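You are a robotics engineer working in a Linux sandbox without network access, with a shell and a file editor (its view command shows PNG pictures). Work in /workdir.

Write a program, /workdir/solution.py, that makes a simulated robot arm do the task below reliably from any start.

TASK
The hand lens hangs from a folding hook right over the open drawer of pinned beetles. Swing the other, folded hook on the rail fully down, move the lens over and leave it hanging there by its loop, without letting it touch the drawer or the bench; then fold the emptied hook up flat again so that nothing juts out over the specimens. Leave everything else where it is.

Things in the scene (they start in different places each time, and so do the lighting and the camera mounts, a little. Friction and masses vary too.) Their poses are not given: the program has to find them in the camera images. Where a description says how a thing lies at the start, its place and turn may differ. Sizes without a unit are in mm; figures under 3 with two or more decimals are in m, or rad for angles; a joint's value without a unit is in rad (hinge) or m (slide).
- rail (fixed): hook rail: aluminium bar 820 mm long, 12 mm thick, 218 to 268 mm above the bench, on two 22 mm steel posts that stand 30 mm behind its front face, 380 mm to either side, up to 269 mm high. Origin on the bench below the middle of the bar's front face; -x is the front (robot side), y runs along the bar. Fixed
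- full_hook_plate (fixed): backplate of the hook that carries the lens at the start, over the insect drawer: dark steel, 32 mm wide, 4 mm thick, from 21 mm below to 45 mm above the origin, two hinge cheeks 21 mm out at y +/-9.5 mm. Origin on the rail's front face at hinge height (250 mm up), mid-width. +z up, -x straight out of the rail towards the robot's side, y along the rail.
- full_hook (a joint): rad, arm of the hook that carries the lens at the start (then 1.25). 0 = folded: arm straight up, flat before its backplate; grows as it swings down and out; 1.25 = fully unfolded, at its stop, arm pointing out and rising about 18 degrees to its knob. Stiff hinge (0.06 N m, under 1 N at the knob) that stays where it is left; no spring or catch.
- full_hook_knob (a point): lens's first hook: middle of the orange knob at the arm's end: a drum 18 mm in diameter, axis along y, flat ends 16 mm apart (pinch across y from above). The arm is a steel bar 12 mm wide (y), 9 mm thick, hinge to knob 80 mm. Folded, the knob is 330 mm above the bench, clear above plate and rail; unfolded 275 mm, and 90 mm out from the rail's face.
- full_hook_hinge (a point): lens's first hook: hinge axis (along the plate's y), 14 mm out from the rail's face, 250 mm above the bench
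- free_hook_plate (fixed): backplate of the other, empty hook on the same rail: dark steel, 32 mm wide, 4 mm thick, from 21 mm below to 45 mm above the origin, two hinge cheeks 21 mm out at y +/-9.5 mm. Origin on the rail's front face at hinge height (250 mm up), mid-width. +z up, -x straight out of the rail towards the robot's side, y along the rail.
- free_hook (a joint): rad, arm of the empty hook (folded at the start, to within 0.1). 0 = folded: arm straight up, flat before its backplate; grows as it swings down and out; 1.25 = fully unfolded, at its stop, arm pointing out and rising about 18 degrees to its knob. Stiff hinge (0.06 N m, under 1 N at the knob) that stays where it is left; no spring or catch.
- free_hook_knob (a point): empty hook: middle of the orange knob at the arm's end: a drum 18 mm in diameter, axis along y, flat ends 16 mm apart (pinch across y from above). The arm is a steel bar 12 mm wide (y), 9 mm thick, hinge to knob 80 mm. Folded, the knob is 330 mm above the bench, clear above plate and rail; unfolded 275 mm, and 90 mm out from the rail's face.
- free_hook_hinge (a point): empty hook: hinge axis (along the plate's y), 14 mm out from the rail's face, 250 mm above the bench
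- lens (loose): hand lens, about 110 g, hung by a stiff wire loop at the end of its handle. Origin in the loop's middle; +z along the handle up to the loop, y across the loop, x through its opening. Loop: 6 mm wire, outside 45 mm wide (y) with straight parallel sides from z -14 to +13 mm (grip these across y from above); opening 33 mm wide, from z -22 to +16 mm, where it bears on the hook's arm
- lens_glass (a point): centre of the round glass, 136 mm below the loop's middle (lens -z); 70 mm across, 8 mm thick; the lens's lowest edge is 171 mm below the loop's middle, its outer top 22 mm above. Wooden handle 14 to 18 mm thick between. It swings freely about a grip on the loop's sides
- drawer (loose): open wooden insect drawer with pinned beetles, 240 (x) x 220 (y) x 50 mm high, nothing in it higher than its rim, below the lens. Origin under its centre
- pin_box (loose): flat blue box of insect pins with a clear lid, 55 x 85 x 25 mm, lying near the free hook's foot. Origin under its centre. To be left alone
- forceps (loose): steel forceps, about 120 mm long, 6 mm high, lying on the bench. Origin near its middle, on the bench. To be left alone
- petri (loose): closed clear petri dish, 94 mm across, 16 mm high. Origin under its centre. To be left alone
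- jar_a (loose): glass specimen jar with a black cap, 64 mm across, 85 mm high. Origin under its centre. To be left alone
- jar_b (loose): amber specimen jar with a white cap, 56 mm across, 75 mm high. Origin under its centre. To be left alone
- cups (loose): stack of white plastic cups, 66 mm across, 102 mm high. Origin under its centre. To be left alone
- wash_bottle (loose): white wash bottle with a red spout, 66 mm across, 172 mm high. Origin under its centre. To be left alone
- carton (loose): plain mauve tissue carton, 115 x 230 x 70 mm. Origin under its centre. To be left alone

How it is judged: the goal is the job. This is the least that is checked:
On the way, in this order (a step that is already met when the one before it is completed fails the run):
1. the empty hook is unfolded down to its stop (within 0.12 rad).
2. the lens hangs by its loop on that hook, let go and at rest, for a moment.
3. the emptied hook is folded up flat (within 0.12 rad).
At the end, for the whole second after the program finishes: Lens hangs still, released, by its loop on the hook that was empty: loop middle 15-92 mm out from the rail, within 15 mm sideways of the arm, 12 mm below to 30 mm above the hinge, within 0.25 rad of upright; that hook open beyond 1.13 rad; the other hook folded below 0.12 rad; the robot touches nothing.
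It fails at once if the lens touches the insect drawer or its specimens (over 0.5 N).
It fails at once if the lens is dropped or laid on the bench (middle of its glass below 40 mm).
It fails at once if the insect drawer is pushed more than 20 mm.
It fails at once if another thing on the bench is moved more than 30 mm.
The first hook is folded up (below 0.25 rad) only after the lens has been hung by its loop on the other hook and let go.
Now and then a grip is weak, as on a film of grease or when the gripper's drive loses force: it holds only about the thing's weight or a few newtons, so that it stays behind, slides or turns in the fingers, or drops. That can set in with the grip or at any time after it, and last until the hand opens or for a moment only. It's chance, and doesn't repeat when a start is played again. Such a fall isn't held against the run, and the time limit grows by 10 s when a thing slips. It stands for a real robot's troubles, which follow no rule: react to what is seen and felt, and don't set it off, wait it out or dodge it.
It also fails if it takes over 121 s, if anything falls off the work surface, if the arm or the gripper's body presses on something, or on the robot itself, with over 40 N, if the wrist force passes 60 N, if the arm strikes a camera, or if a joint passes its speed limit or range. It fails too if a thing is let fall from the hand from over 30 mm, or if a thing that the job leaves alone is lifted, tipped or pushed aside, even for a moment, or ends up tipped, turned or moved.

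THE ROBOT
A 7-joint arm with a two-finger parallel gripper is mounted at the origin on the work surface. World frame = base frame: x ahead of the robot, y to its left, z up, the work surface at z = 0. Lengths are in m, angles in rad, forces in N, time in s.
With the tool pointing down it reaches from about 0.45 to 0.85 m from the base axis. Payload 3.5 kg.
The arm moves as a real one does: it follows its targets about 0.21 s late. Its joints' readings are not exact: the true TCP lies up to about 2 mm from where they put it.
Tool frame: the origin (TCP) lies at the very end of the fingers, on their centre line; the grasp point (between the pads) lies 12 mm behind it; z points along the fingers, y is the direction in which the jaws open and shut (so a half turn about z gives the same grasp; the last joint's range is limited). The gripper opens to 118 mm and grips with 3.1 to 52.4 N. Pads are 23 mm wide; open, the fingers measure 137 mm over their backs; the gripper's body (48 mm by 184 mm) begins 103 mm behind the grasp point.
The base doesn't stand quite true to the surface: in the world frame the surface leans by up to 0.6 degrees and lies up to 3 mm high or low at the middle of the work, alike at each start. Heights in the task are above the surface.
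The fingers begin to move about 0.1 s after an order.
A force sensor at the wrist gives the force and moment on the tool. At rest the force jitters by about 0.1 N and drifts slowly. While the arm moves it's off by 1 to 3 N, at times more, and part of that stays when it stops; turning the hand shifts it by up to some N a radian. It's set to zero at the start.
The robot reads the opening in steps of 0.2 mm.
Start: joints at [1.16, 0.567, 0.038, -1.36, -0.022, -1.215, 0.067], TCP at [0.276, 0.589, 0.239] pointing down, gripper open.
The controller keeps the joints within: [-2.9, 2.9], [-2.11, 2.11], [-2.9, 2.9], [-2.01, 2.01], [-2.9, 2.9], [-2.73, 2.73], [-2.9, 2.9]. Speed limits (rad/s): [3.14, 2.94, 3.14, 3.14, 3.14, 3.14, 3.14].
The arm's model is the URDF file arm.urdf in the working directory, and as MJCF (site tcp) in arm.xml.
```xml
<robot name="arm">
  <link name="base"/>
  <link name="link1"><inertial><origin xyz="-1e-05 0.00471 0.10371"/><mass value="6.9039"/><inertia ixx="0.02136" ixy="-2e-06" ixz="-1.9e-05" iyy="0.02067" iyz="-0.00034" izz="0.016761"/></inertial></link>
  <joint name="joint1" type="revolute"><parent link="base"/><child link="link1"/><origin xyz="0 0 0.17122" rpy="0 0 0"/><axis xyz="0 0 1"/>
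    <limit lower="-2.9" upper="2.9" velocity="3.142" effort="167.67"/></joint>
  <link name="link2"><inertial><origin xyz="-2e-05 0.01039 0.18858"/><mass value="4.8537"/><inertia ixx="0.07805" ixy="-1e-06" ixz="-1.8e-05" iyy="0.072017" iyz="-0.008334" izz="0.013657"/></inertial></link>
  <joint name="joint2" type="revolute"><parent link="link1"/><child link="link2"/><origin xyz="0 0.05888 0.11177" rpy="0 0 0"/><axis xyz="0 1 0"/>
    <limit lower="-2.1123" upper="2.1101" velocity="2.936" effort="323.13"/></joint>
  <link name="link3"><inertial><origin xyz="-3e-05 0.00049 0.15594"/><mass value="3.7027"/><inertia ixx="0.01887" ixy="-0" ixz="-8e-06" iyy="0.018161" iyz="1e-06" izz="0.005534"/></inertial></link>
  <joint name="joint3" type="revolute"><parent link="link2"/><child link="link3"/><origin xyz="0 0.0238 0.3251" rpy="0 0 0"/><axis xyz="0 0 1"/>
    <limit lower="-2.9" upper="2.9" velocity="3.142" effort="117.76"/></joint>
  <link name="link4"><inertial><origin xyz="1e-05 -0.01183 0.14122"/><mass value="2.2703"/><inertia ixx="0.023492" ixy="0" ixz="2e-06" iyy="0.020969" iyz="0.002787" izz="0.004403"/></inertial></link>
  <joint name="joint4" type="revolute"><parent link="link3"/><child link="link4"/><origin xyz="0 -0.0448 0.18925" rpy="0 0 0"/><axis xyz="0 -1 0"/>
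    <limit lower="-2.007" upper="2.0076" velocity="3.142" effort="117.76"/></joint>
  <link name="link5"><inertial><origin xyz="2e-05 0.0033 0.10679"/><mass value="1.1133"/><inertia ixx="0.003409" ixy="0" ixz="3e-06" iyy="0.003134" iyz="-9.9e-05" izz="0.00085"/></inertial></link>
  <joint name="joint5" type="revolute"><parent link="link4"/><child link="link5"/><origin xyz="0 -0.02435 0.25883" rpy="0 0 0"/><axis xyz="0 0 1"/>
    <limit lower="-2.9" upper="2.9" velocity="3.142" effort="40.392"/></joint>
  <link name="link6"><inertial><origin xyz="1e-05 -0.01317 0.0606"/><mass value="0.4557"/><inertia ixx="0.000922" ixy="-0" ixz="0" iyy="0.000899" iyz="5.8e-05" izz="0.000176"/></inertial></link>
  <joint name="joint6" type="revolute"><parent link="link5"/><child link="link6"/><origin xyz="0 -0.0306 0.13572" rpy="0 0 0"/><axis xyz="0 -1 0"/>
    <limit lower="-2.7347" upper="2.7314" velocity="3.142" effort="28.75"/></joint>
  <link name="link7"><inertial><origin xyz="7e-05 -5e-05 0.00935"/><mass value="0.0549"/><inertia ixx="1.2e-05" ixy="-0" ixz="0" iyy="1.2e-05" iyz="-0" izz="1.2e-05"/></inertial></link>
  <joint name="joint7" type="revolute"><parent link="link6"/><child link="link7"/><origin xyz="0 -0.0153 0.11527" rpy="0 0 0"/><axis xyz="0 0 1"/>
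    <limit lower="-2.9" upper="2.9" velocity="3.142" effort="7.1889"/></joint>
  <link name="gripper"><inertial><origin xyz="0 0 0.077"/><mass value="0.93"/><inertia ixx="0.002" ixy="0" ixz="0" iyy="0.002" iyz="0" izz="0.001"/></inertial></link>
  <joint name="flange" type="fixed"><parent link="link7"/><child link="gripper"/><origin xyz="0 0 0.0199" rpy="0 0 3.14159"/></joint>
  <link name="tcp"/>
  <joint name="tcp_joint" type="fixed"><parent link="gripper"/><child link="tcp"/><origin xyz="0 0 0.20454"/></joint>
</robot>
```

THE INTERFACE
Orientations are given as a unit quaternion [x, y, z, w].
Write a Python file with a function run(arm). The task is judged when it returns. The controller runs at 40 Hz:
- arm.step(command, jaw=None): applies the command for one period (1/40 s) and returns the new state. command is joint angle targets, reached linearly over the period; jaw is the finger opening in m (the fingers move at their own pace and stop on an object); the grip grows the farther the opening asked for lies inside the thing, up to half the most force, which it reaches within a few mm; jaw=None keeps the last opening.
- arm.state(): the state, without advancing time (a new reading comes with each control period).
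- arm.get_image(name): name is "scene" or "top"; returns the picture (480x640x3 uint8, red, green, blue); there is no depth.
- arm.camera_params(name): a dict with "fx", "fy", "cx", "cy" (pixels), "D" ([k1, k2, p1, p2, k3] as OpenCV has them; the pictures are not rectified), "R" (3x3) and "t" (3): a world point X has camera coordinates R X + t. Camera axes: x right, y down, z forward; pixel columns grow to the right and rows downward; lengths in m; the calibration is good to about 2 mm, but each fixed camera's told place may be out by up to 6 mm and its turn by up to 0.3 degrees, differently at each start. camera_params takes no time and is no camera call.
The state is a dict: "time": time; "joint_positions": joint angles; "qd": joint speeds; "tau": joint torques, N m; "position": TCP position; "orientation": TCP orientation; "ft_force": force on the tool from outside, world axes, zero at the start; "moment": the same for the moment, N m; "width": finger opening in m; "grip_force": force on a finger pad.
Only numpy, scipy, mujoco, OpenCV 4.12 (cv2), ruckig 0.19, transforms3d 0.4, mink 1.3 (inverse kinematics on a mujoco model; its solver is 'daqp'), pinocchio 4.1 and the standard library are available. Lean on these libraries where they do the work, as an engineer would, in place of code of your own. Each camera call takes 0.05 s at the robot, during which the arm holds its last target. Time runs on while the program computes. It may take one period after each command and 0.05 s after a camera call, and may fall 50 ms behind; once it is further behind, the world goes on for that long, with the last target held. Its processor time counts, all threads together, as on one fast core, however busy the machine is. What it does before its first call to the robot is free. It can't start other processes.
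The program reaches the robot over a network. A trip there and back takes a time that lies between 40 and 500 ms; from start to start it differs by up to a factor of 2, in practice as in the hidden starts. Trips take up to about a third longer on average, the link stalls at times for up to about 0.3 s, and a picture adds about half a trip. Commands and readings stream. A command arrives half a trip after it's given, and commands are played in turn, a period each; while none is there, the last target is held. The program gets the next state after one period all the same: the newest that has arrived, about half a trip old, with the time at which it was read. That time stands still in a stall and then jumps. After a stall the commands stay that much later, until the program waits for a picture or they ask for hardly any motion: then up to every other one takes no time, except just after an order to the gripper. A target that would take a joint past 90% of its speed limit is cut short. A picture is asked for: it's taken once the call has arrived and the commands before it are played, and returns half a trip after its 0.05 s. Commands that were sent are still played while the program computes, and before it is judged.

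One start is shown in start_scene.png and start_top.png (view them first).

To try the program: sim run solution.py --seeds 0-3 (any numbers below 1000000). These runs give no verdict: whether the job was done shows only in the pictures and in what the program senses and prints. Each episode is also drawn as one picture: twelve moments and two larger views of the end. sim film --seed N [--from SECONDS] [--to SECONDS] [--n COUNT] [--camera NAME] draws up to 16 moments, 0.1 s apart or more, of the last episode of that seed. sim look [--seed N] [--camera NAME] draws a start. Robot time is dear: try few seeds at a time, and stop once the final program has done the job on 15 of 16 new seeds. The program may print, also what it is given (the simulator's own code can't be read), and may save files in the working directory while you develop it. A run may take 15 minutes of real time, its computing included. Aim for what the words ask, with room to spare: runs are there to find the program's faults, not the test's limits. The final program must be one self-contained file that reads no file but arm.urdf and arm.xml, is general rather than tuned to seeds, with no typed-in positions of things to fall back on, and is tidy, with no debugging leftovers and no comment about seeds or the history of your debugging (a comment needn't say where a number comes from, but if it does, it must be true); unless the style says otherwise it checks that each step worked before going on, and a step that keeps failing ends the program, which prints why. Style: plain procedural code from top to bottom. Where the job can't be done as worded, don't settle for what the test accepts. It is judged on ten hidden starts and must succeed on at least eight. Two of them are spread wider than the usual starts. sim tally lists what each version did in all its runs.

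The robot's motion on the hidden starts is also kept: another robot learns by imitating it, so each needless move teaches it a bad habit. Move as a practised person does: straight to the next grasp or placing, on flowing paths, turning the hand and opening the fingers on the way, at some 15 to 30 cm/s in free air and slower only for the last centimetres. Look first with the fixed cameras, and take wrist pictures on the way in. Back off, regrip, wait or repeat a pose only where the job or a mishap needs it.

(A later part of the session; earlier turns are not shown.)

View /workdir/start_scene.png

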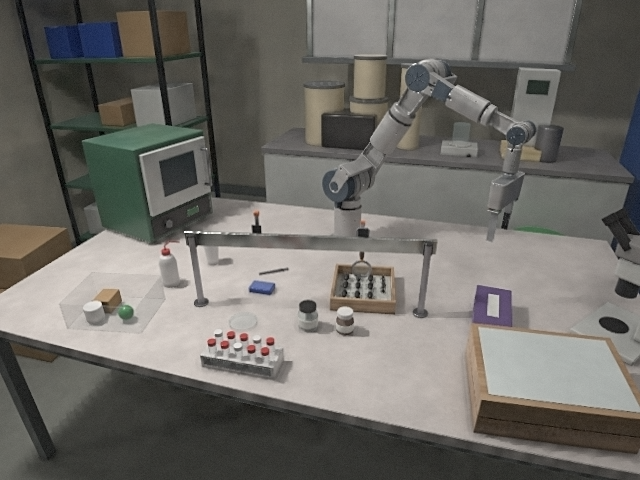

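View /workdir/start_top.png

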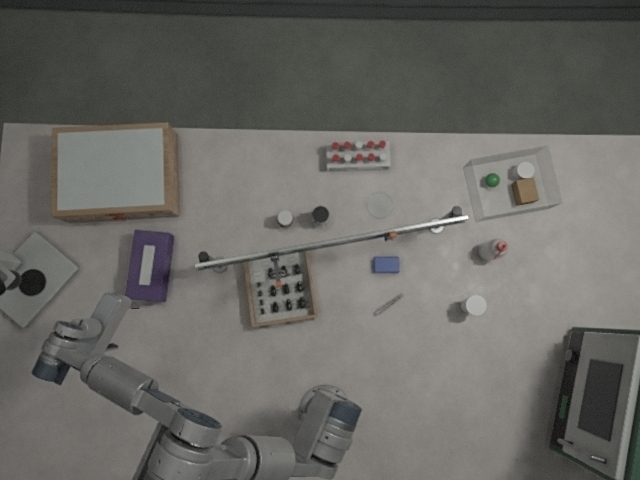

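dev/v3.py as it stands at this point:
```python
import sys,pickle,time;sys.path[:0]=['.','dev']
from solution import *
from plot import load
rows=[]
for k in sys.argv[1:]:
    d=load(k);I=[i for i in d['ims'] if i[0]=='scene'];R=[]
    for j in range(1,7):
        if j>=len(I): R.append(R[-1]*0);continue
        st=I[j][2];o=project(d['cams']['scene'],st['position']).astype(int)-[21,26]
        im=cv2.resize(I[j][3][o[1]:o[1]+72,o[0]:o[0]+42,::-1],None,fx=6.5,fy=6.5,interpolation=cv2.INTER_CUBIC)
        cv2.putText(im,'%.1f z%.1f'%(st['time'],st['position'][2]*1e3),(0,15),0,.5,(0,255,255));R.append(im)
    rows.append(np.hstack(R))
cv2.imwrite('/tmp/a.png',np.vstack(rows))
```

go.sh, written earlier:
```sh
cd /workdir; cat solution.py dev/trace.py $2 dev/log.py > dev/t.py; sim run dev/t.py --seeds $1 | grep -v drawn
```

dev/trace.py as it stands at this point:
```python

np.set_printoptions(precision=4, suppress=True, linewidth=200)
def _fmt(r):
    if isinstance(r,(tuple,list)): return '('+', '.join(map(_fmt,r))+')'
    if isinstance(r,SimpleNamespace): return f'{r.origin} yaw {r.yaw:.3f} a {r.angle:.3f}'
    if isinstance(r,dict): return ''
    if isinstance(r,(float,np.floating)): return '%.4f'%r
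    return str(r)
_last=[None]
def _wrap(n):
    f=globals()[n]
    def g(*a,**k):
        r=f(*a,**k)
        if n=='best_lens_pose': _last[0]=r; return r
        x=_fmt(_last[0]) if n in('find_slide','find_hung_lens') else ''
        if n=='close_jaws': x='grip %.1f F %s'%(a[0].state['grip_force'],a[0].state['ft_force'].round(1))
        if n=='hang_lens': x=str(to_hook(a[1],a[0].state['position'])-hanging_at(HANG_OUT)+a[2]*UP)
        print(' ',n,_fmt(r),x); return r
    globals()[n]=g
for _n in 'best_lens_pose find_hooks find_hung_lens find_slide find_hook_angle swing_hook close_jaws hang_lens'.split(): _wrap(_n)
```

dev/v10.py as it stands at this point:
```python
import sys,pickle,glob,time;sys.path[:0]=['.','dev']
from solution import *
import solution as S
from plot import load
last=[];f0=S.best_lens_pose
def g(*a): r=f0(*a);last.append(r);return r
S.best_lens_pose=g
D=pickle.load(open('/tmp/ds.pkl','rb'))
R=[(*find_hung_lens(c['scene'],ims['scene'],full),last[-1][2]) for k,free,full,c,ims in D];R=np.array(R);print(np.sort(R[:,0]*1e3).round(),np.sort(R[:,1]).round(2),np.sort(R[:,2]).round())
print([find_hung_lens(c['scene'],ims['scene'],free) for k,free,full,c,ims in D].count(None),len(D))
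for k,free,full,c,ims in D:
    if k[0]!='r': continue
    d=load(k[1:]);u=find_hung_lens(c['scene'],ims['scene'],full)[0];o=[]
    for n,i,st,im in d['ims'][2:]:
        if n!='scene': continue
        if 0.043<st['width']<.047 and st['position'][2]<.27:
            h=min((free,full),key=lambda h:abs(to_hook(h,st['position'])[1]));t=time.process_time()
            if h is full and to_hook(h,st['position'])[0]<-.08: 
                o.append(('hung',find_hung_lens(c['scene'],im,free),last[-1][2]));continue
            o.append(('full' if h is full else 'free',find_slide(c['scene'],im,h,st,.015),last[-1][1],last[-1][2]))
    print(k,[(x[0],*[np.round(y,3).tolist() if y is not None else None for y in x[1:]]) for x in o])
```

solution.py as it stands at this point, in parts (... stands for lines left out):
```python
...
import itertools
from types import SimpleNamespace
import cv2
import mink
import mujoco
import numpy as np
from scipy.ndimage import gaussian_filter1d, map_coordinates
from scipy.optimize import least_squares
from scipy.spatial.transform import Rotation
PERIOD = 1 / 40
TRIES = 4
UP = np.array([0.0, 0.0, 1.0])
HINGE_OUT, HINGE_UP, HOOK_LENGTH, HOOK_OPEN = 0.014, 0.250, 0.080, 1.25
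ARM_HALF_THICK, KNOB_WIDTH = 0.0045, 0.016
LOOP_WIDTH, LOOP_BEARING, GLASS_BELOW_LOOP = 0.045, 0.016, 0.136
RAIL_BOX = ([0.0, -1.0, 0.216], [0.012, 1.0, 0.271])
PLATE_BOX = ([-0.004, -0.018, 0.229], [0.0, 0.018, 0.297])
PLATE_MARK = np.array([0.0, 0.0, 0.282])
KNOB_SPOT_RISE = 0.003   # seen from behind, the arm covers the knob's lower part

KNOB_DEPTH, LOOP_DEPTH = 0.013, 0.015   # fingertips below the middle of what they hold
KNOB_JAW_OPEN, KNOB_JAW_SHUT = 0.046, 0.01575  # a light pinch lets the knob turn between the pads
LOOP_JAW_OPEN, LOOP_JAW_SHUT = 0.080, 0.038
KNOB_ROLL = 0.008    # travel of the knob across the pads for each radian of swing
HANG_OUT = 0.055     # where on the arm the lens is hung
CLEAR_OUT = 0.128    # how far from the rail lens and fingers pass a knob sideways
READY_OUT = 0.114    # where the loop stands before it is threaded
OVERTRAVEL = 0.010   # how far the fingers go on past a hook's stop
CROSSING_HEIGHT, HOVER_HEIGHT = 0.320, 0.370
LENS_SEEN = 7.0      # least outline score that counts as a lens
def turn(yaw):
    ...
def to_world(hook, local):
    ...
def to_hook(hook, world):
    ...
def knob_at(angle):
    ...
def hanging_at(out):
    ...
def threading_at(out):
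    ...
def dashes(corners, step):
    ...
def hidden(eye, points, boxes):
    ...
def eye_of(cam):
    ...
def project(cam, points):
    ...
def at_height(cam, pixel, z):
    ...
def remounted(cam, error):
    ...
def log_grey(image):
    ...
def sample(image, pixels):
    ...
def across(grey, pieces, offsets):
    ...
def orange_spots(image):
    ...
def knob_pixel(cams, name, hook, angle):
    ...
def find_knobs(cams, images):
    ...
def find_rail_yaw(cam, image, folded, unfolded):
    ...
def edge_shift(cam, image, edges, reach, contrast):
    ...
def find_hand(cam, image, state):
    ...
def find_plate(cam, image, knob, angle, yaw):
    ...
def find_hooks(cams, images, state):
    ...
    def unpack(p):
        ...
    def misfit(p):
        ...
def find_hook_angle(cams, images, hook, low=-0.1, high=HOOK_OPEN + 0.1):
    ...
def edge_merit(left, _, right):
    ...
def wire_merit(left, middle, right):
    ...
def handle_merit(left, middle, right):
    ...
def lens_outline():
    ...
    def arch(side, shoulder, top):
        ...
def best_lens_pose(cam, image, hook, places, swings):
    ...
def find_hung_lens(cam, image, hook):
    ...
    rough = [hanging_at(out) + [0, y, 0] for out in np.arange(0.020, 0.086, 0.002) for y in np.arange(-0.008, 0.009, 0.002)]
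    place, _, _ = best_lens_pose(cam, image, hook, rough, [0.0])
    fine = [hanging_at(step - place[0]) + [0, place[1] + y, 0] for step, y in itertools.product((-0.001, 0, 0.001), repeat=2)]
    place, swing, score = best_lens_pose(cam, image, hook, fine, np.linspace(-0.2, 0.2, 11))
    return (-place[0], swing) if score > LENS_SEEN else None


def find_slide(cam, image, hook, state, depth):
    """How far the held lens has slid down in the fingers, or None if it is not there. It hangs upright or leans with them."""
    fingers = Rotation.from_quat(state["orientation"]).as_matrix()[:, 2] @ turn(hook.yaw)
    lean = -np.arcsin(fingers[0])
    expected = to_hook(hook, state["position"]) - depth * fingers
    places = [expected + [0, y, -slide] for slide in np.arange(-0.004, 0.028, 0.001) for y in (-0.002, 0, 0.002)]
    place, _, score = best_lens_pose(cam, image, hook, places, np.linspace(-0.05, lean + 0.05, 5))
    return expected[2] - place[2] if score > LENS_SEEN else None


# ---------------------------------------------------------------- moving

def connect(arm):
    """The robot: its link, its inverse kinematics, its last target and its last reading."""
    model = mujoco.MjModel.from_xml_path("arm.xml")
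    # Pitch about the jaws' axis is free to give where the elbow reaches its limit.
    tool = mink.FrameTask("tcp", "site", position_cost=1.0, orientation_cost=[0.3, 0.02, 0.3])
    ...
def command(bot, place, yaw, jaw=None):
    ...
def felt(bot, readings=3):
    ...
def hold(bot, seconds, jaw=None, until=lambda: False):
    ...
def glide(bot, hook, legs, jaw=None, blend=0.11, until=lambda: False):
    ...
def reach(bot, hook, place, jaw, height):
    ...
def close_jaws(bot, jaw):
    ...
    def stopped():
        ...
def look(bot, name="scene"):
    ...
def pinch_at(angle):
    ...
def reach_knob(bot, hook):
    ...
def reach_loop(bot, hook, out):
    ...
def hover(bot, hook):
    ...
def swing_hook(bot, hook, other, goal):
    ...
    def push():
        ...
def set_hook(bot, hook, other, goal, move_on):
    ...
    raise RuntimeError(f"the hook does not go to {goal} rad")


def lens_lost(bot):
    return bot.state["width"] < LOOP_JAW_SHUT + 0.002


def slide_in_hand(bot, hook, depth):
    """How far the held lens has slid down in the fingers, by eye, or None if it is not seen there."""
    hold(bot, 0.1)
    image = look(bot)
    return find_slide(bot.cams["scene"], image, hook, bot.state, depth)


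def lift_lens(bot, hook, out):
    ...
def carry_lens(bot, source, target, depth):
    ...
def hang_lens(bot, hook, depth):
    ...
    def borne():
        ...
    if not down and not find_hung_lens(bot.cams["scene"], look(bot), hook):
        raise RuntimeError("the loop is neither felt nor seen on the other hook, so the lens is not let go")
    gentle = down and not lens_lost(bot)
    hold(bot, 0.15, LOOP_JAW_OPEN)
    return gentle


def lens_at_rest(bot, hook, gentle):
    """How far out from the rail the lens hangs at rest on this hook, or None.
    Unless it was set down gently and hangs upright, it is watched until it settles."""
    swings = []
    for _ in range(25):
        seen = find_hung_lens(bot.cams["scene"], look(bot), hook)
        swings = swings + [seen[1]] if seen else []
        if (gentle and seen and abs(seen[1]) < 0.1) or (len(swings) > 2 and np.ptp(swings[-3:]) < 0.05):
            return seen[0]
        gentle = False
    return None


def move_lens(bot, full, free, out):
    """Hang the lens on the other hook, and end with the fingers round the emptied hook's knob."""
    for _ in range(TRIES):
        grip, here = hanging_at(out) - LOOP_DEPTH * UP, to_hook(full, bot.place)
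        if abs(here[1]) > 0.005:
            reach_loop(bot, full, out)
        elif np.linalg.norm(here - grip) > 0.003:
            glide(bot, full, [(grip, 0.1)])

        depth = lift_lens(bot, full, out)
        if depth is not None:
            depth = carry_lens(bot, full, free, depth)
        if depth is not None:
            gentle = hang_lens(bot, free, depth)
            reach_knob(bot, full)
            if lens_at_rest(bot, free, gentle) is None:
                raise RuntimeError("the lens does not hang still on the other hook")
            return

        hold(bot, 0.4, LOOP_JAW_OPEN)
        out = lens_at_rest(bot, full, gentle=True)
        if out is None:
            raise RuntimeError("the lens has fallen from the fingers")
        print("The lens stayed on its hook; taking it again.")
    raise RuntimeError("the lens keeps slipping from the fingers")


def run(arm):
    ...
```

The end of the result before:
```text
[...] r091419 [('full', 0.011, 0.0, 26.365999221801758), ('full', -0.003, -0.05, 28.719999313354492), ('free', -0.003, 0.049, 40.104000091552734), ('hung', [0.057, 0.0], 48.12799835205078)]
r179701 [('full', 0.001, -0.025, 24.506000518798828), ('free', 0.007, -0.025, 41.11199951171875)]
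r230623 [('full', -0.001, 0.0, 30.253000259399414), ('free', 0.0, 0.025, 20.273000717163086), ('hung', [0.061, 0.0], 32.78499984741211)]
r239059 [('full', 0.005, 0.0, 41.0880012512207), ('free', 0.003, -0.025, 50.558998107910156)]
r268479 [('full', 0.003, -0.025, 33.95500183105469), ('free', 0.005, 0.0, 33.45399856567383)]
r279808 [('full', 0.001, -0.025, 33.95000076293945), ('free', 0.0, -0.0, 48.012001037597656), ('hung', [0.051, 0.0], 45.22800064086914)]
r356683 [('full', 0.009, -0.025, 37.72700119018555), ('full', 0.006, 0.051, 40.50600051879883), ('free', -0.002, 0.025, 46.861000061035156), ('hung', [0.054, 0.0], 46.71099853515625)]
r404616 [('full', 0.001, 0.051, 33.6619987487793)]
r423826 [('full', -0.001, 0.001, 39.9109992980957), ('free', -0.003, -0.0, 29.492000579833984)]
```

```bash
cd /workdir; sed -i 's/np.linspace(-0.05, lean + 0.05, 5))/np.linspace(0, lean, 1 + round(abs(lean) \/ 0.05)))/' solution.py; python dev/v10.py | tail -12; python dev/v3.py 356683 018718
```

View /tmp/a.png

```text
r018718 [('full', 0.0, 0.0, 32.21699905395508), ('full', 0.002, 0.0, 35.05699920654297), ('free', 0.022, 0.0, 31.365999221801758), ('hung', [0.052, 0.0], 44.3390007019043)]
r025122 [('full', 0.002, 0.0, 36.18600082397461), ('free', 0.0, 0.0, 47.02399826049805), ('hung', [0.054, 0.0], 47.50899887084961)]
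r041679 [('full', 0.0, 0.0, 38.222999572753906), ('free', -0.002, 0.0, 49.987998962402344), ('hung', [0.056, 0.0], 37.395999908447266)]
r091419 [('full', 0.011, 0.0, 26.3700008392334), ('full', -0.002, 0.0, 24.861000061035156), ('free', -0.003, 0.0, 39.55799865722656), ('hung', [0.057, 0.0], 48.12799835205078)]
r179701 [('full', 0.005, 0.0, 22.393999099731445), ('free', 0.008, 0.0, 40.79600143432617)]
r230623 [('full', -0.001, 0.0, 30.243999481201172), ('free', -0.002, 0.0, 19.867000579833984), ('hung', [0.061, 0.0], 32.78499984741211)]
r239059 [('full', 0.005, 0.0, 41.09600067138672), ('free', 0.003, 0.0, 49.301998138427734)]
r268479 [('full', 0.004, 0.0, 32.95600128173828), ('free', 0.005, 0.0, 33.45600128173828)]
r279808 [('full', 0.003, 0.0, 33.194000244140625), ('free', 0.0, 0.0, 48.0099983215332), ('hung', [0.051, 0.0], 45.22800064086914)]
r356683 [('full', 0.011, 0.0, 36.952999114990234), ('full', 0.0, 0.0, 39.111000061035156), ('free', -0.001, 0.0, 46.70100021362305), ('hung', [0.054, 0.0], 46.71099853515625)]
r404616 [('full', 0.001, 0.0, 31.812999725341797)]
r423826 [('full', -0.001, 0.0, 39.88100051879883), ('free', -0.003, 0.0, 29.490999221801758)]
```

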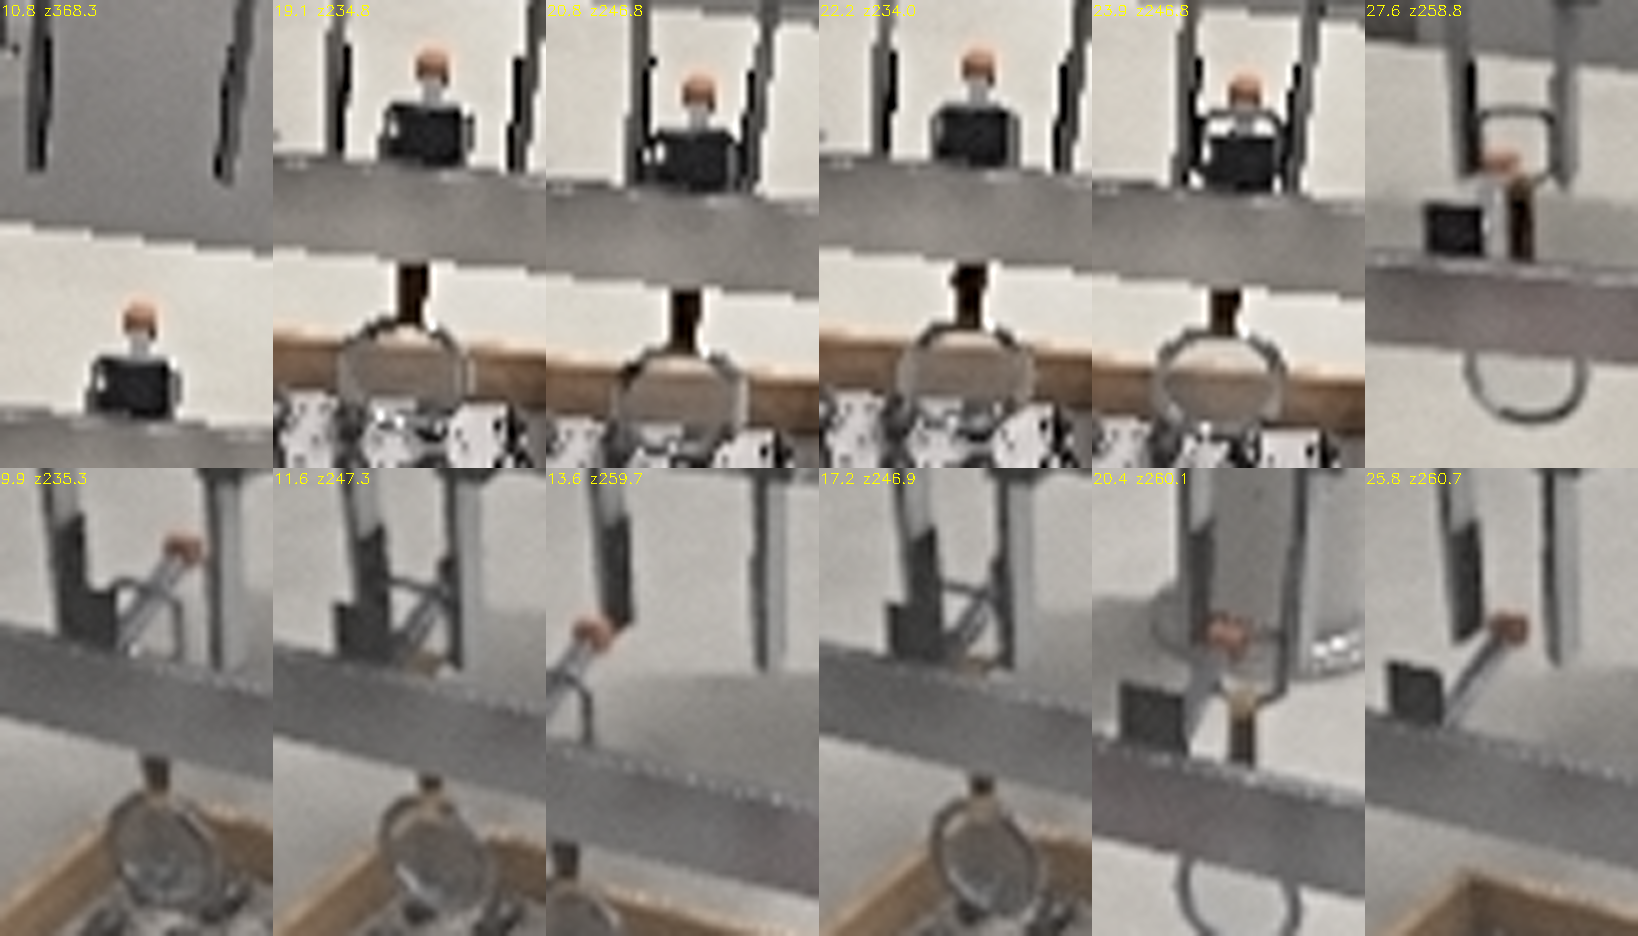

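```bash
cd /workdir; sh dev/go.sh 11,102,109,113
```

```text
seed 11: ran (26.83 s, 0.11 s of it while the program computed)
  peaks (forces smoothed over 0.04 s; joint_speed as a share of its limit): {'wrist_N': 26.41, 'joint_speed': 0.23}
  printed:
      find_hooks ([ 0.4475 -0.2679 -0.0013] yaw -0.188 a 0.014, [ 0.5142  0.0836 -0.0014] yaw -0.188 a 1.250, ) 
      find_hung_lens (0.0500, 0.0000) ([-0.05    0.005   0.2507], 0.0000, 20.8952)
      close_jaws 0.0160 grip 10.9 F [ 2.2 21.8 14.2]
      swing_hook (True, True) 
      find_hook_angle 1.2500 
      close_jaws 0.0442 grip 26.2 F [ 0.1 -0.5  0.4]
      find_slide 0.0020 ([-0.0503  0.0015  0.2616], 0.0000, 34.7669)
      find_slide -0.0020 ([-0.1149  0.0027  0.2791], 0.0000, 37.9714)
      hang_lens True [ 0.0009 -0.0005 -0.0011]
      find_hung_lens (0.0560, 0.0000) ([-0.056   0.001   0.2527], 0.0000, 51.5900)
      close_jaws 0.0160 grip 6.9 F [-0.7  4.4  0.6]
      swing_hook (True, True) 
      find_hook_angle 0.0000 
    Done: the lens hangs on the other hook and the emptied hook is folded.
    LOG 404616
seed 102: ran (26.12 s, 0.15 s of it while the program computed)
  peaks (forces smoothed over 0.04 s; joint_speed as a share of its limit): {'wrist_N': 17.84, 'joint_speed': 0.23}
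  printed:
      find_hooks ([ 0.4722  0.0957 -0.0016] yaw -0.082 a 0.084, [ 0.4436 -0.2534 -0.002 ] yaw -0.082 a 1.250, ) 
      find_hung_lens (0.0530, 0.0000) ([-0.053   0.002   0.2517], 0.0000, 35.2813)
      close_jaws 0.0160 grip 6.7 F [-0.3 10.9  8.2]
      swing_hook (True, True) 
      find_hook_angle 1.2300 
      close_jaws 0.0442 grip 26.2 F [ 0.2  0.4 -1. ]
      find_slide 0.0010 ([-0.0533  0.002   0.2637], 0.0000, 29.7524)
      find_slide 0.0000 ([-0.1132 -0.0002  0.2771], 0.0886, 38.0555)
      hang_lens True [ 0.001   0.0005 -0.0013]
      find_hung_lens (0.0520, 0.0400) ([-0.052   0.001   0.2514], 0.0400, 23.7782)
      close_jaws 0.0160 grip 7.7 F [-2.2  3.9  4.2]
      swing_hook (True, True) 
      find_hook_angle 0.0000 
    Done: the lens hangs on the other hook and the emptied hook is folded.
    LOG 258621
seed 109: ran (25.89 s, 0.1 s of it while the program computed)
  peaks (forces smoothed over 0.04 s; joint_speed as a share of its limit): {'wrist_N': 37.51, 'joint_speed': 0.22}
  printed:
      find_hooks ([ 0.4582 -0.0808 -0.0024] yaw -0.065 a 0.067, [ 0.475   0.1769 -0.0019] yaw -0.065 a 1.250, ) 
      find_hung_lens (0.0560, 0.0000) ([-0.056   0.      0.2527], 0.0000, 35.6372)
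      close_jaws 0.0160 grip 11.2 F [-0.1 22.7 13.3]
      swing_hook (True, True) 
      find_hook_angle 1.2000 
      close_jaws 0.0442 grip 26.2 F [ 0.6  0.2 -0.3]
      find_slide 0.0020 ([-0.0562 -0.0003  0.2638], 0.0000, 28.1047)
      find_slide -0.0030 ([-0.1117  0.0029  0.2806], 0.1095, 38.2639)
      hang_lens True [-0.0001 -0.0005 -0.0009]
      find_hung_lens (0.0520, 0.0000) ([-0.052  -0.001   0.2514], 0.0000, 47.5776)
      close_jaws 0.0160 grip 7.4 F [-0.5  2.1  0.6]
      swing_hook (True, True) 
      find_hook_angle 0.0000 
    Done: the lens hangs on the other hook and the emptied hook is folded.
    LOG 154160
seed 113: ran (26.67 s, 0.1 s of it while the program computed)
  peaks (forces smoothed over 0.04 s; joint_speed as a share of its limit): {'wrist_N': 23.54, 'joint_speed': 0.23}
  printed:
      find_hooks ([ 0.451   0.1149 -0.0024] yaw 0.045 a 0.010, [ 0.467  -0.2404 -0.0019] yaw 0.045 a 1.250, ) 
      find_hung_lens (0.0530, -0.1200) ([-0.053   0.      0.2517], -0.1200, 36.3782)
      close_jaws 0.0160 grip 6.9 F [-1.7 11.6  8.8]
      swing_hook (True, True) 
      find_hook_angle 1.2200 
      close_jaws 0.0442 grip 26.2 F [ 0.4 -0.4  0.4]
      find_slide -0.0020 ([-0.0533  0.002   0.2668], 0.0000, 37.4458)
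      find_slide 0.0030 ([-0.1125 -0.0017  0.2739], 0.1495, 14.2550)
      hang_lens True [ 0.0007 -0.0009 -0.0004]
      find_hung_lens (0.0530, -0.0400) ([-0.053  -0.001   0.2517], -0.0400, 25.1360)
      close_jaws 0.0160 grip 7.2 F [ 0.1 -1.   0.2]
      swing_hook (True, True) 
      find_hook_angle 0.0000 
    Done: the lens hangs on the other hook and the emptied hook is folded.
    LOG 484839
4 run
```

```bash
cd /workdir; python dev/plot.py 154160; python dev/v3.py 258621 154160 484839; ls -t pics | head -4
```

View /tmp/p.png

View /tmp/a.png

```text
film_53_113.png
film_53_109.png
film_53_102.png
film_53_11.png
```

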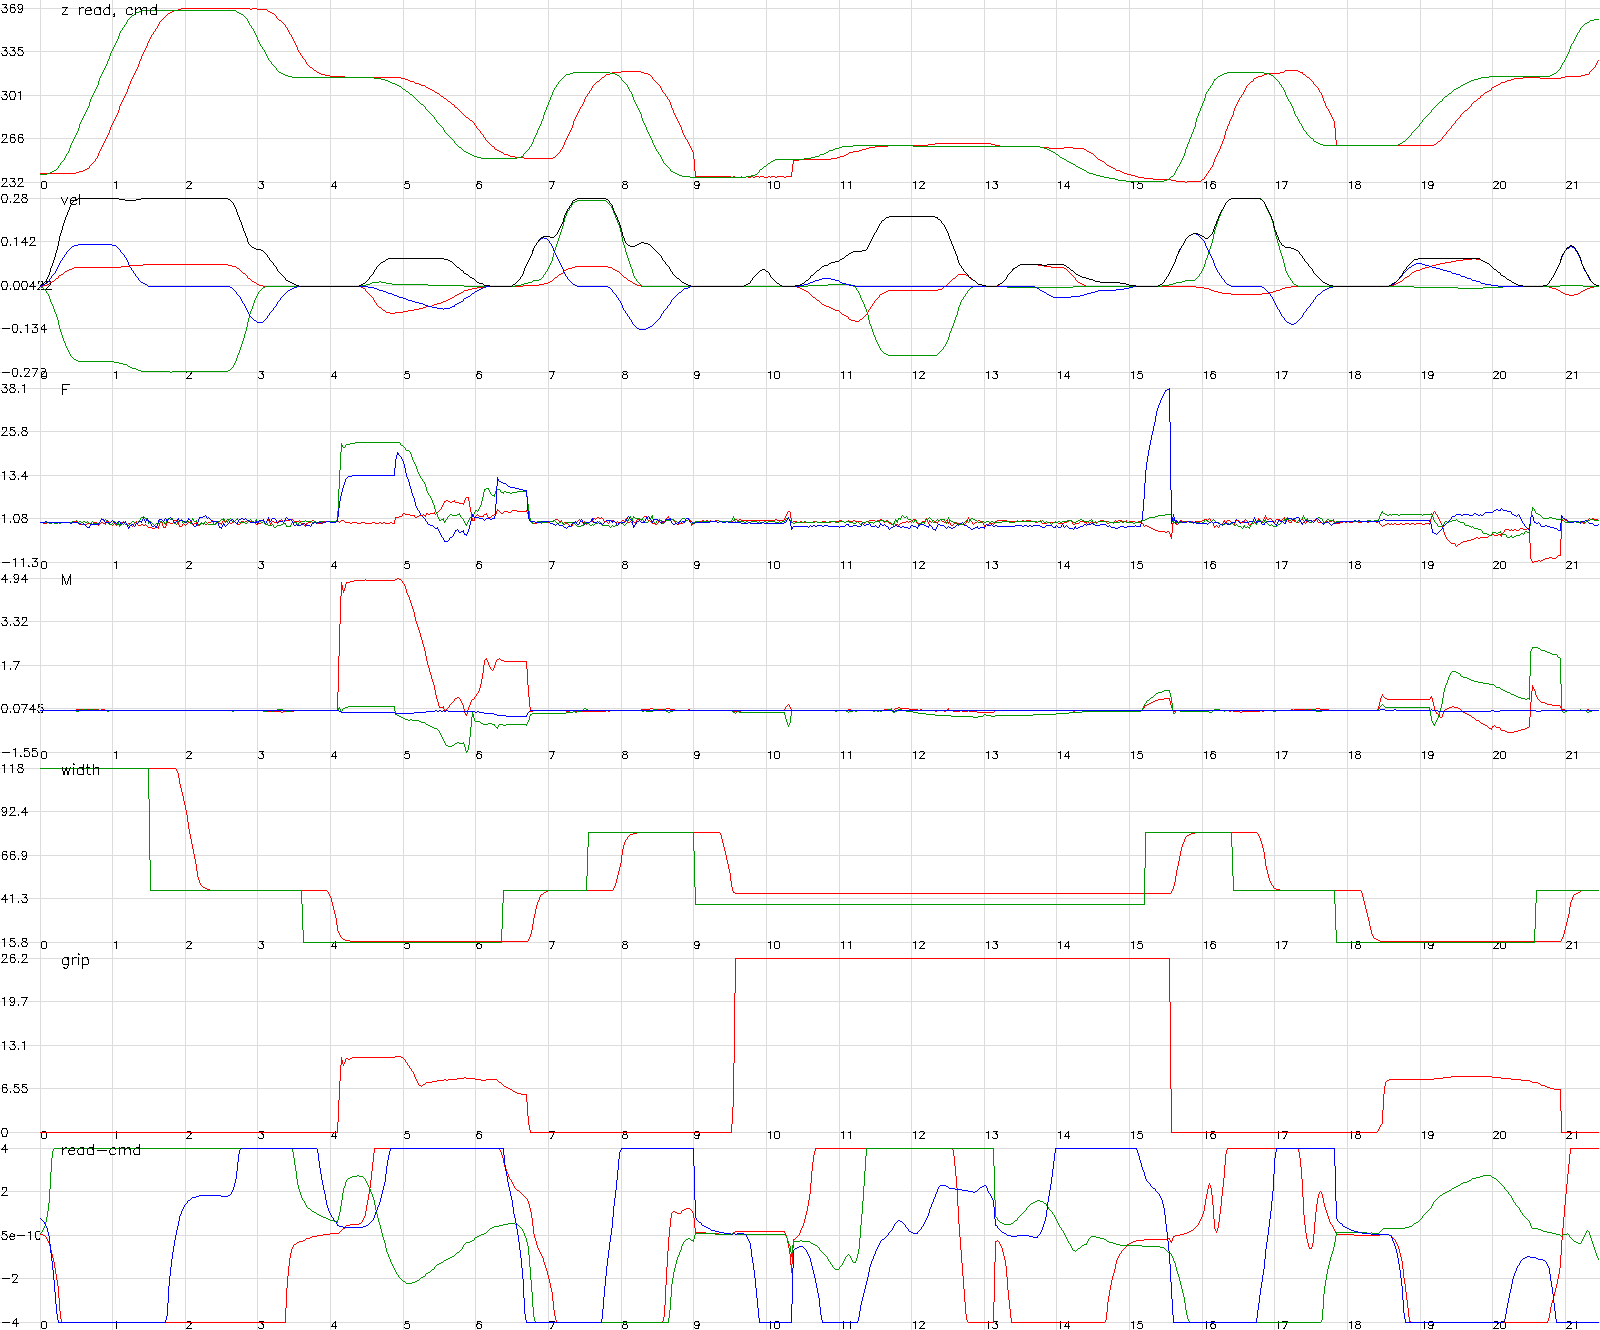

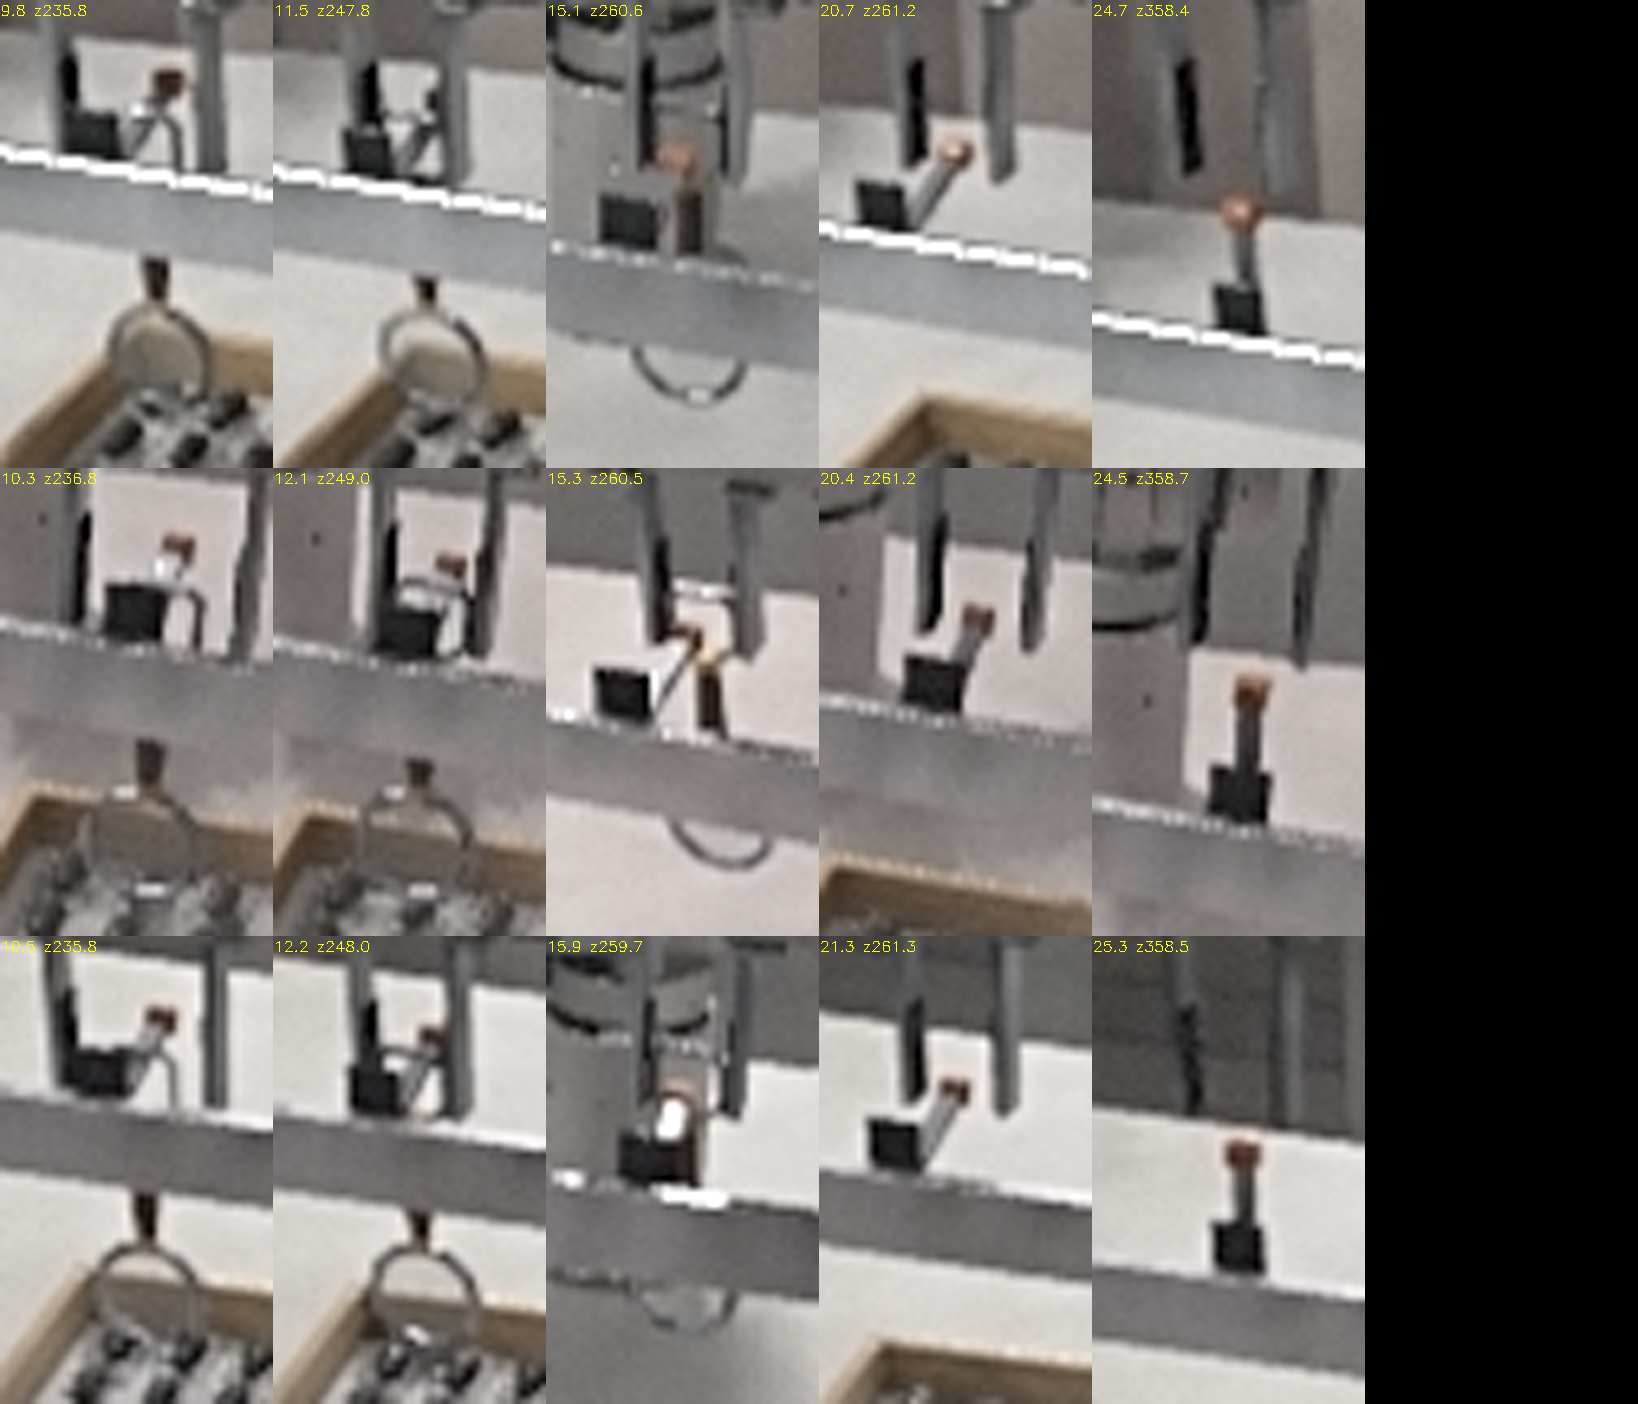

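```bash
cd /workdir; python - <<'E'
s=open('solution.py').read()
def rep(a,b):
    global s
    assert s.count(a)==1,a
    s=s.replace(a,b)
a=s.index('def find_slide');b=s.index('# ---------------------------------------------------------------- moving')
s=s[:a]+'''def find_slide(cam, image, hook, expected, tilt):
    """How far the held lens has plainly slid below its expected place (0 if it has not), or None if it is not there."""
    swings = np.linspace(0, tilt, 1 + round(abs(tilt) / 0.05))
    kept, slid = (best_lens_pose(cam, image, hook, [expected + [0, y, -slide] for slide in slides for y in (-0.002, 0, 0.002)], swings)
                  for slides in (np.arange(-0.004, 0.0045, 0.001), np.arange(0.005, 0.028, 0.001)))
    if max(kept[2], slid[2]) < LENS_SEEN:
        return None
    return expected[2] - slid[0][2] if slid[2] > kept[2] + 4 else 0.0


'''+s[b:]
a=s.index('def slide_in_hand');b=s.index('def lens_at_rest')
s=s[:a]+'''def hand_lean(bot, hook):
    """How far the hand is turned from upright about the rail's direction."""
    fingers = Rotation.from_quat(bot.state["orientation"]).as_matrix()[:, 2] @ turn(hook.yaw)
    return -np.arcsin(fingers[0])


def slide_in_hand(bot, hook, grip):
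    hold(bot, 0.1)
    image = look(bot)
    lean = hand_lean(bot, hook)
    expected = to_hook(hook, bot.state["position"]) + grip.depth * np.array([np.sin(lean), 0, np.cos(lean)])
    return find_slide(bot.cams["scene"], image, hook, expected, lean - grip.lean)


def lift_lens(bot, hook, out):
    """Grip the loop between the open fingers and lift it off the arm. Gives the grip (the fingertips' depth
    below the loop's middle, and the hand's lean), or None if it is no good."""
    width = close_jaws(bot, LOOP_JAW_SHUT)
    if abs(width - LOOP_WIDTH) > 0.003 or bot.state["grip_force"] < 10:
        return None
    start = to_hook(hook, bot.place)
    grip = SimpleNamespace(depth=hanging_at(out)[2] - to_hook(hook, bot.state["position"])[2], lean=hand_lean(bot, hook))
    glide(bot, hook, [(start + 0.014 * UP, 0.06)], blend=0.08)
    if slide_in_hand(bot, hook, grip) == 0 and not lens_lost(bot) and bot.state["grip_force"] > 10:
        return grip
    glide(bot, hook, [(start, 0.05)], blend=0.08)
    return None


def carry_lens(bot, source, target, grip):
    """Draw the lifted lens off over the knob and bring its loop in front of the other knob; False if it is lost."""
    off = [(threading_at(0.080), 0.07), (threading_at(0.105), 0.10), (threading_at(CLEAR_OUT), 0.15)]
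    legs = [(to_hook(target, to_world(source, place)), speed) for place, speed in off]
    legs += [(threading_at(CLEAR_OUT), 0.22), (threading_at(READY_OUT), 0.08)]
    if glide(bot, target, [(place - grip.depth * UP, speed) for place, speed in legs], blend=0.13, until=lambda: lens_lost(bot)):
        return False
    slide = slide_in_hand(bot, target, grip)
    if slide and not lens_lost(bot):
        print(f"The lens has slid {slide * 1000:.0f} mm in the fingers; holding it higher.")
        grip.depth -= slide
        glide(bot, target, [(threading_at(READY_OUT) - grip.depth * UP, 0.08)], blend=0.06)
    return not lens_lost(bot)


def hang_lens(bot, hook, grip):
    """Thread the loop over the knob, lower it until it bears on the arm and let go; True if it was set down gently and upright."""
    rest = felt(bot, 8)

    def borne():
        past_knob = to_hook(hook, bot.state["position"])[0] > -0.075
        return lens_lost(bot) or (past_knob and (felt(bot) - rest)[2] > 3.0)

    # Over the arm the grip is eased, so that the loop slides in the fingers rather than being pressed down hard.
    seat = hanging_at(HANG_OUT) - grip.depth * UP
    legs = [(threading_at(0.080) - grip.depth * UP, 0.07), (seat + 0.010 * UP, 0.07),
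            (seat + 0.003 * UP, 0.03), (seat - 0.003 * UP, 0.012)]
    down = glide(bot, hook, legs, LOOP_JAW_EASED, blend=0.09, until=borne) or hold(bot, 0.6, until=borne)
    for deeper in (0.006, 0.009):
        down = down or glide(bot, hook, [(seat - deeper * UP, 0.012)], blend=0.05, until=borne) or hold(bot, 0.5, until=borne)
    if not down and not find_hung_lens(bot.cams["scene"], look(bot), hook):
        raise RuntimeError("the loop is neither felt nor seen on the other hook")
    gentle = down and not lens_lost(bot) and abs(hand_lean(bot, hook) - grip.lean) < 0.04
    hold(bot, 0.15, LOOP_JAW_OPEN)
    return gentle


'''+s[b:]
rep('''        grip, here = hanging_at(out) - LOOP_DEPTH * UP, to_hook(full, bot.place)''','''        place, here = hanging_at(out) - LOOP_DEPTH * UP, to_hook(full, bot.place)''')
rep('''        elif np.linalg.norm(here - grip) > 0.003:
            glide(bot, full, [(grip, 0.1)])''','''        elif np.linalg.norm(here - place) > 0.003:
            glide(bot, full, [(place, 0.1)])''')
rep('''        depth = lift_lens(bot, full, out)
        if depth is not None:
            depth = carry_lens(bot, full, free, depth)
        if depth is not None:
            gentle = hang_lens(bot, free, depth)''','''        grip = lift_lens(bot, full, out)
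        if grip and carry_lens(bot, full, free, grip):
            gentle = hang_lens(bot, free, grip)''')
rep('LOOP_JAW_OPEN, LOOP_JAW_SHUT = 0.080, 0.038','LOOP_JAW_OPEN, LOOP_JAW_SHUT, LOOP_JAW_EASED = 0.080, 0.038, 0.0445')
open('solution.py','w').write(s)
t=open('dev/trace.py').read().replace('a[2]*UP','a[2].depth*UP').replace("if isinstance(r,SimpleNamespace): return","if isinstance(r,SimpleNamespace) and hasattr(r,'origin'): return").replace("_last[0]=r; return r","_last[:]=[r,_last[0]]; return r").replace("x=_fmt(_last[0]) if n in('find_slide','find_hung_lens') else ''","x=_fmt(_last[0]) if n=='find_hung_lens' else _fmt(_last[::-1]) if n=='find_slide' else ''").replace("x=str(to_hook","x='grip %.1f '%a[0].state['grip_force']+str(to_hook")
open('dev/trace.py','w').write(t)
t=open('dev/v10.py').read().replace("find_slide(c['scene'],im,h,st,.015),last[-1][1],last[-1][2]","find_slide(c['scene'],im,h,to_hook(h,st['position'])+.015*UP,0),last[-2][2],last[-1][2]")
open('dev/v10.py','w').write(t)
E
python dev/v10.py | tail -12; sh dev/go.sh 109,112
```

```text
r018718 [('full', 0.0, 32.215999603271484, 18.110000610351562), ('full', 0.0, 35.060001373291016, 23.483999252319336), ('free', 0.022, 17.3439998626709, 31.309999465942383), ('hung', [0.052, 0.0], 44.3390007019043)]
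r025122 [('full', 0.0, 36.194000244140625, 26.240999221801758), ('free', 0.0, 47.02199935913086, 31.29800033569336), ('hung', [0.054, 0.0], 47.50899887084961)]
r041679 [('full', 0.0, 38.2239990234375, 24.704999923706055), ('free', 0.0, 49.99399948120117, 28.224000930786133), ('hung', [0.056, 0.0], 37.395999908447266)]
r091419 [('full', 0.011, 12.491000175476074, 26.38599967956543), ('full', 0.0, 24.843000411987305, 22.697999954223633), ('free', 0.0, 39.566001892089844, 24.04599952697754), ('hung', [0.057, 0.0], 48.12799835205078)]
r179701 [('full', 0.0, 22.329999923706055, 22.40999984741211), ('free', 0.008, 33.20899963378906, 40.78300094604492)]
r230623 [('full', 0.0, 30.257999420166016, 16.582000732421875), ('free', 0.0, 19.851999282836914, 8.217000007629395), ('hung', [0.061, 0.0], 32.78499984741211)]
r239059 [('full', 0.0, 39.22700119018555, 41.138999938964844), ('free', 0.0, 49.30099868774414, 45.86899948120117)]
r268479 [('full', 0.0, 32.95500183105469, 31.555999755859375), ('free', 0.0, 33.12099838256836, 33.45000076293945)]
r279808 [('full', 0.0, 33.231998443603516, 25.652999877929688), ('free', 0.0, 48.01599884033203, 30.31399917602539), ('hung', [0.051, 0.0], 45.22800064086914)]
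r356683 [('full', 0.011, 28.295000076293945, 36.926998138427734), ('full', 0.0, 39.06999969482422, 37.801998138427734), ('free', 0.0, 46.69300079345703, 30.17799949645996), ('hung', [0.054, 0.0], 46.71099853515625)]
r404616 [('full', 0.0, 35.72200012207031, 34.61199951171875), ('free', 0.0, 42.74300003051758, 30.73200035095215), ('hung', [0.056, 0.0], 51.72800064086914)]
r423826 [('full', 0.0, 39.880001068115234, 33.00899887084961), ('free', 0.0, 29.486000061035156, 12.298999786376953)]
seed 109: ran (25.95 s, 0.15 s of it while the program computed)
  peaks (forces smoothed over 0.04 s; joint_speed as a share of its limit): {'wrist_N': 29.14, 'joint_speed': 0.22}
  printed:
      find_hooks ([ 0.4582 -0.0808 -0.0024] yaw -0.065 a 0.067, [ 0.475   0.1769 -0.0019] yaw -0.065 a 1.250, ) 
      find_hung_lens (0.0560, 0.0000) ([-0.056   0.      0.2527], 0.0000, 35.6372)
      close_jaws 0.0160 grip 11.2 F [-0.3 22.5 13.2]
      swing_hook (True, True) 
      find_hook_angle 1.2000 
      close_jaws 0.0442 grip 26.2 F [ 0.5  0.2 -0.2]
      find_slide 0.0000 (([-0.0562  0.0017  0.2648], 0.0000, 28.5437), ([-0.0562  0.0017  0.2608], 0.0000, 26.9604))
      find_slide 0.0000 (([-0.1117  0.0029  0.2806], 0.1098, 38.4201), ([-0.1117 -0.0011  0.2726], 0.1647, 31.1856))
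      hang_lens True grip 6.6 [-0.0002 -0.0005 -0.0013]
      find_hung_lens (0.0530, 0.0000) ([-0.053  -0.002   0.2517], 0.0000, 48.4904)
      close_jaws 0.0160 grip 7.4 F [-0.6  2.5  0.7]
      swing_hook (True, True) 
      find_hook_angle 0.0000 
    Done: the lens hangs on the other hook and the emptied hook is folded.
    LOG 154160
seed 112: ran (27.09 s, 0.06 s of it while the program computed)
  peaks (forces smoothed over 0.04 s; joint_speed as a share of its limit): {'wrist_N': 18.13, 'joint_speed': 0.21}
  printed:
      find_hooks ([ 0.457  -0.0531  0.0006] yaw -0.188 a 0.088, [ 0.5151  0.2522 -0.0001] yaw -0.188 a 1.250, ) 
      find_hung_lens (0.0510, 0.0400) ([-0.051  0.002  0.251], 0.0400, 30.0556)
      close_jaws 0.0160 grip 6.2 F [ 1.  11.8  6.8]
      swing_hook (True, True) 
      find_hook_angle 1.2400 
      close_jaws 0.0442 grip 26.2 F [ 0.5 -0.3  0.3]
      find_slide 0.0000 (([-0.0511  0.0016  0.26  ], 0.0000, 26.1409), ([-0.0511  0.0016  0.258 ], 0.0000, 26.3263))
      find_slide 0.0000 (([-0.1124 -0.0012  0.281 ], 0.1693, 28.4028), ([-0.1124  0.0008  0.272 ], 0.1693, 16.5490))
      hang_lens False grip 6.5 [ 0.0003 -0.0004 -0.0024]
      find_hung_lens (0.0550, 0.0000) ([-0.055   0.001   0.2524], 0.0000, 26.6629)
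      find_hung_lens (0.0550, 0.0400) ([-0.055   0.      0.2524], 0.0400, 21.1011)
      find_hung_lens (0.0550, 0.0400) ([-0.055  -0.001   0.2524], 0.0400, 21.5601)
      close_jaws 0.0160 grip 8.1 F [-3.1 -3.4  0.9]
      swing_hook (True, True) 
      find_hook_angle 0.0000 
    Done: the lens hangs on the other hook and the emptied hook is folded.
    LOG 218936
2 run
```

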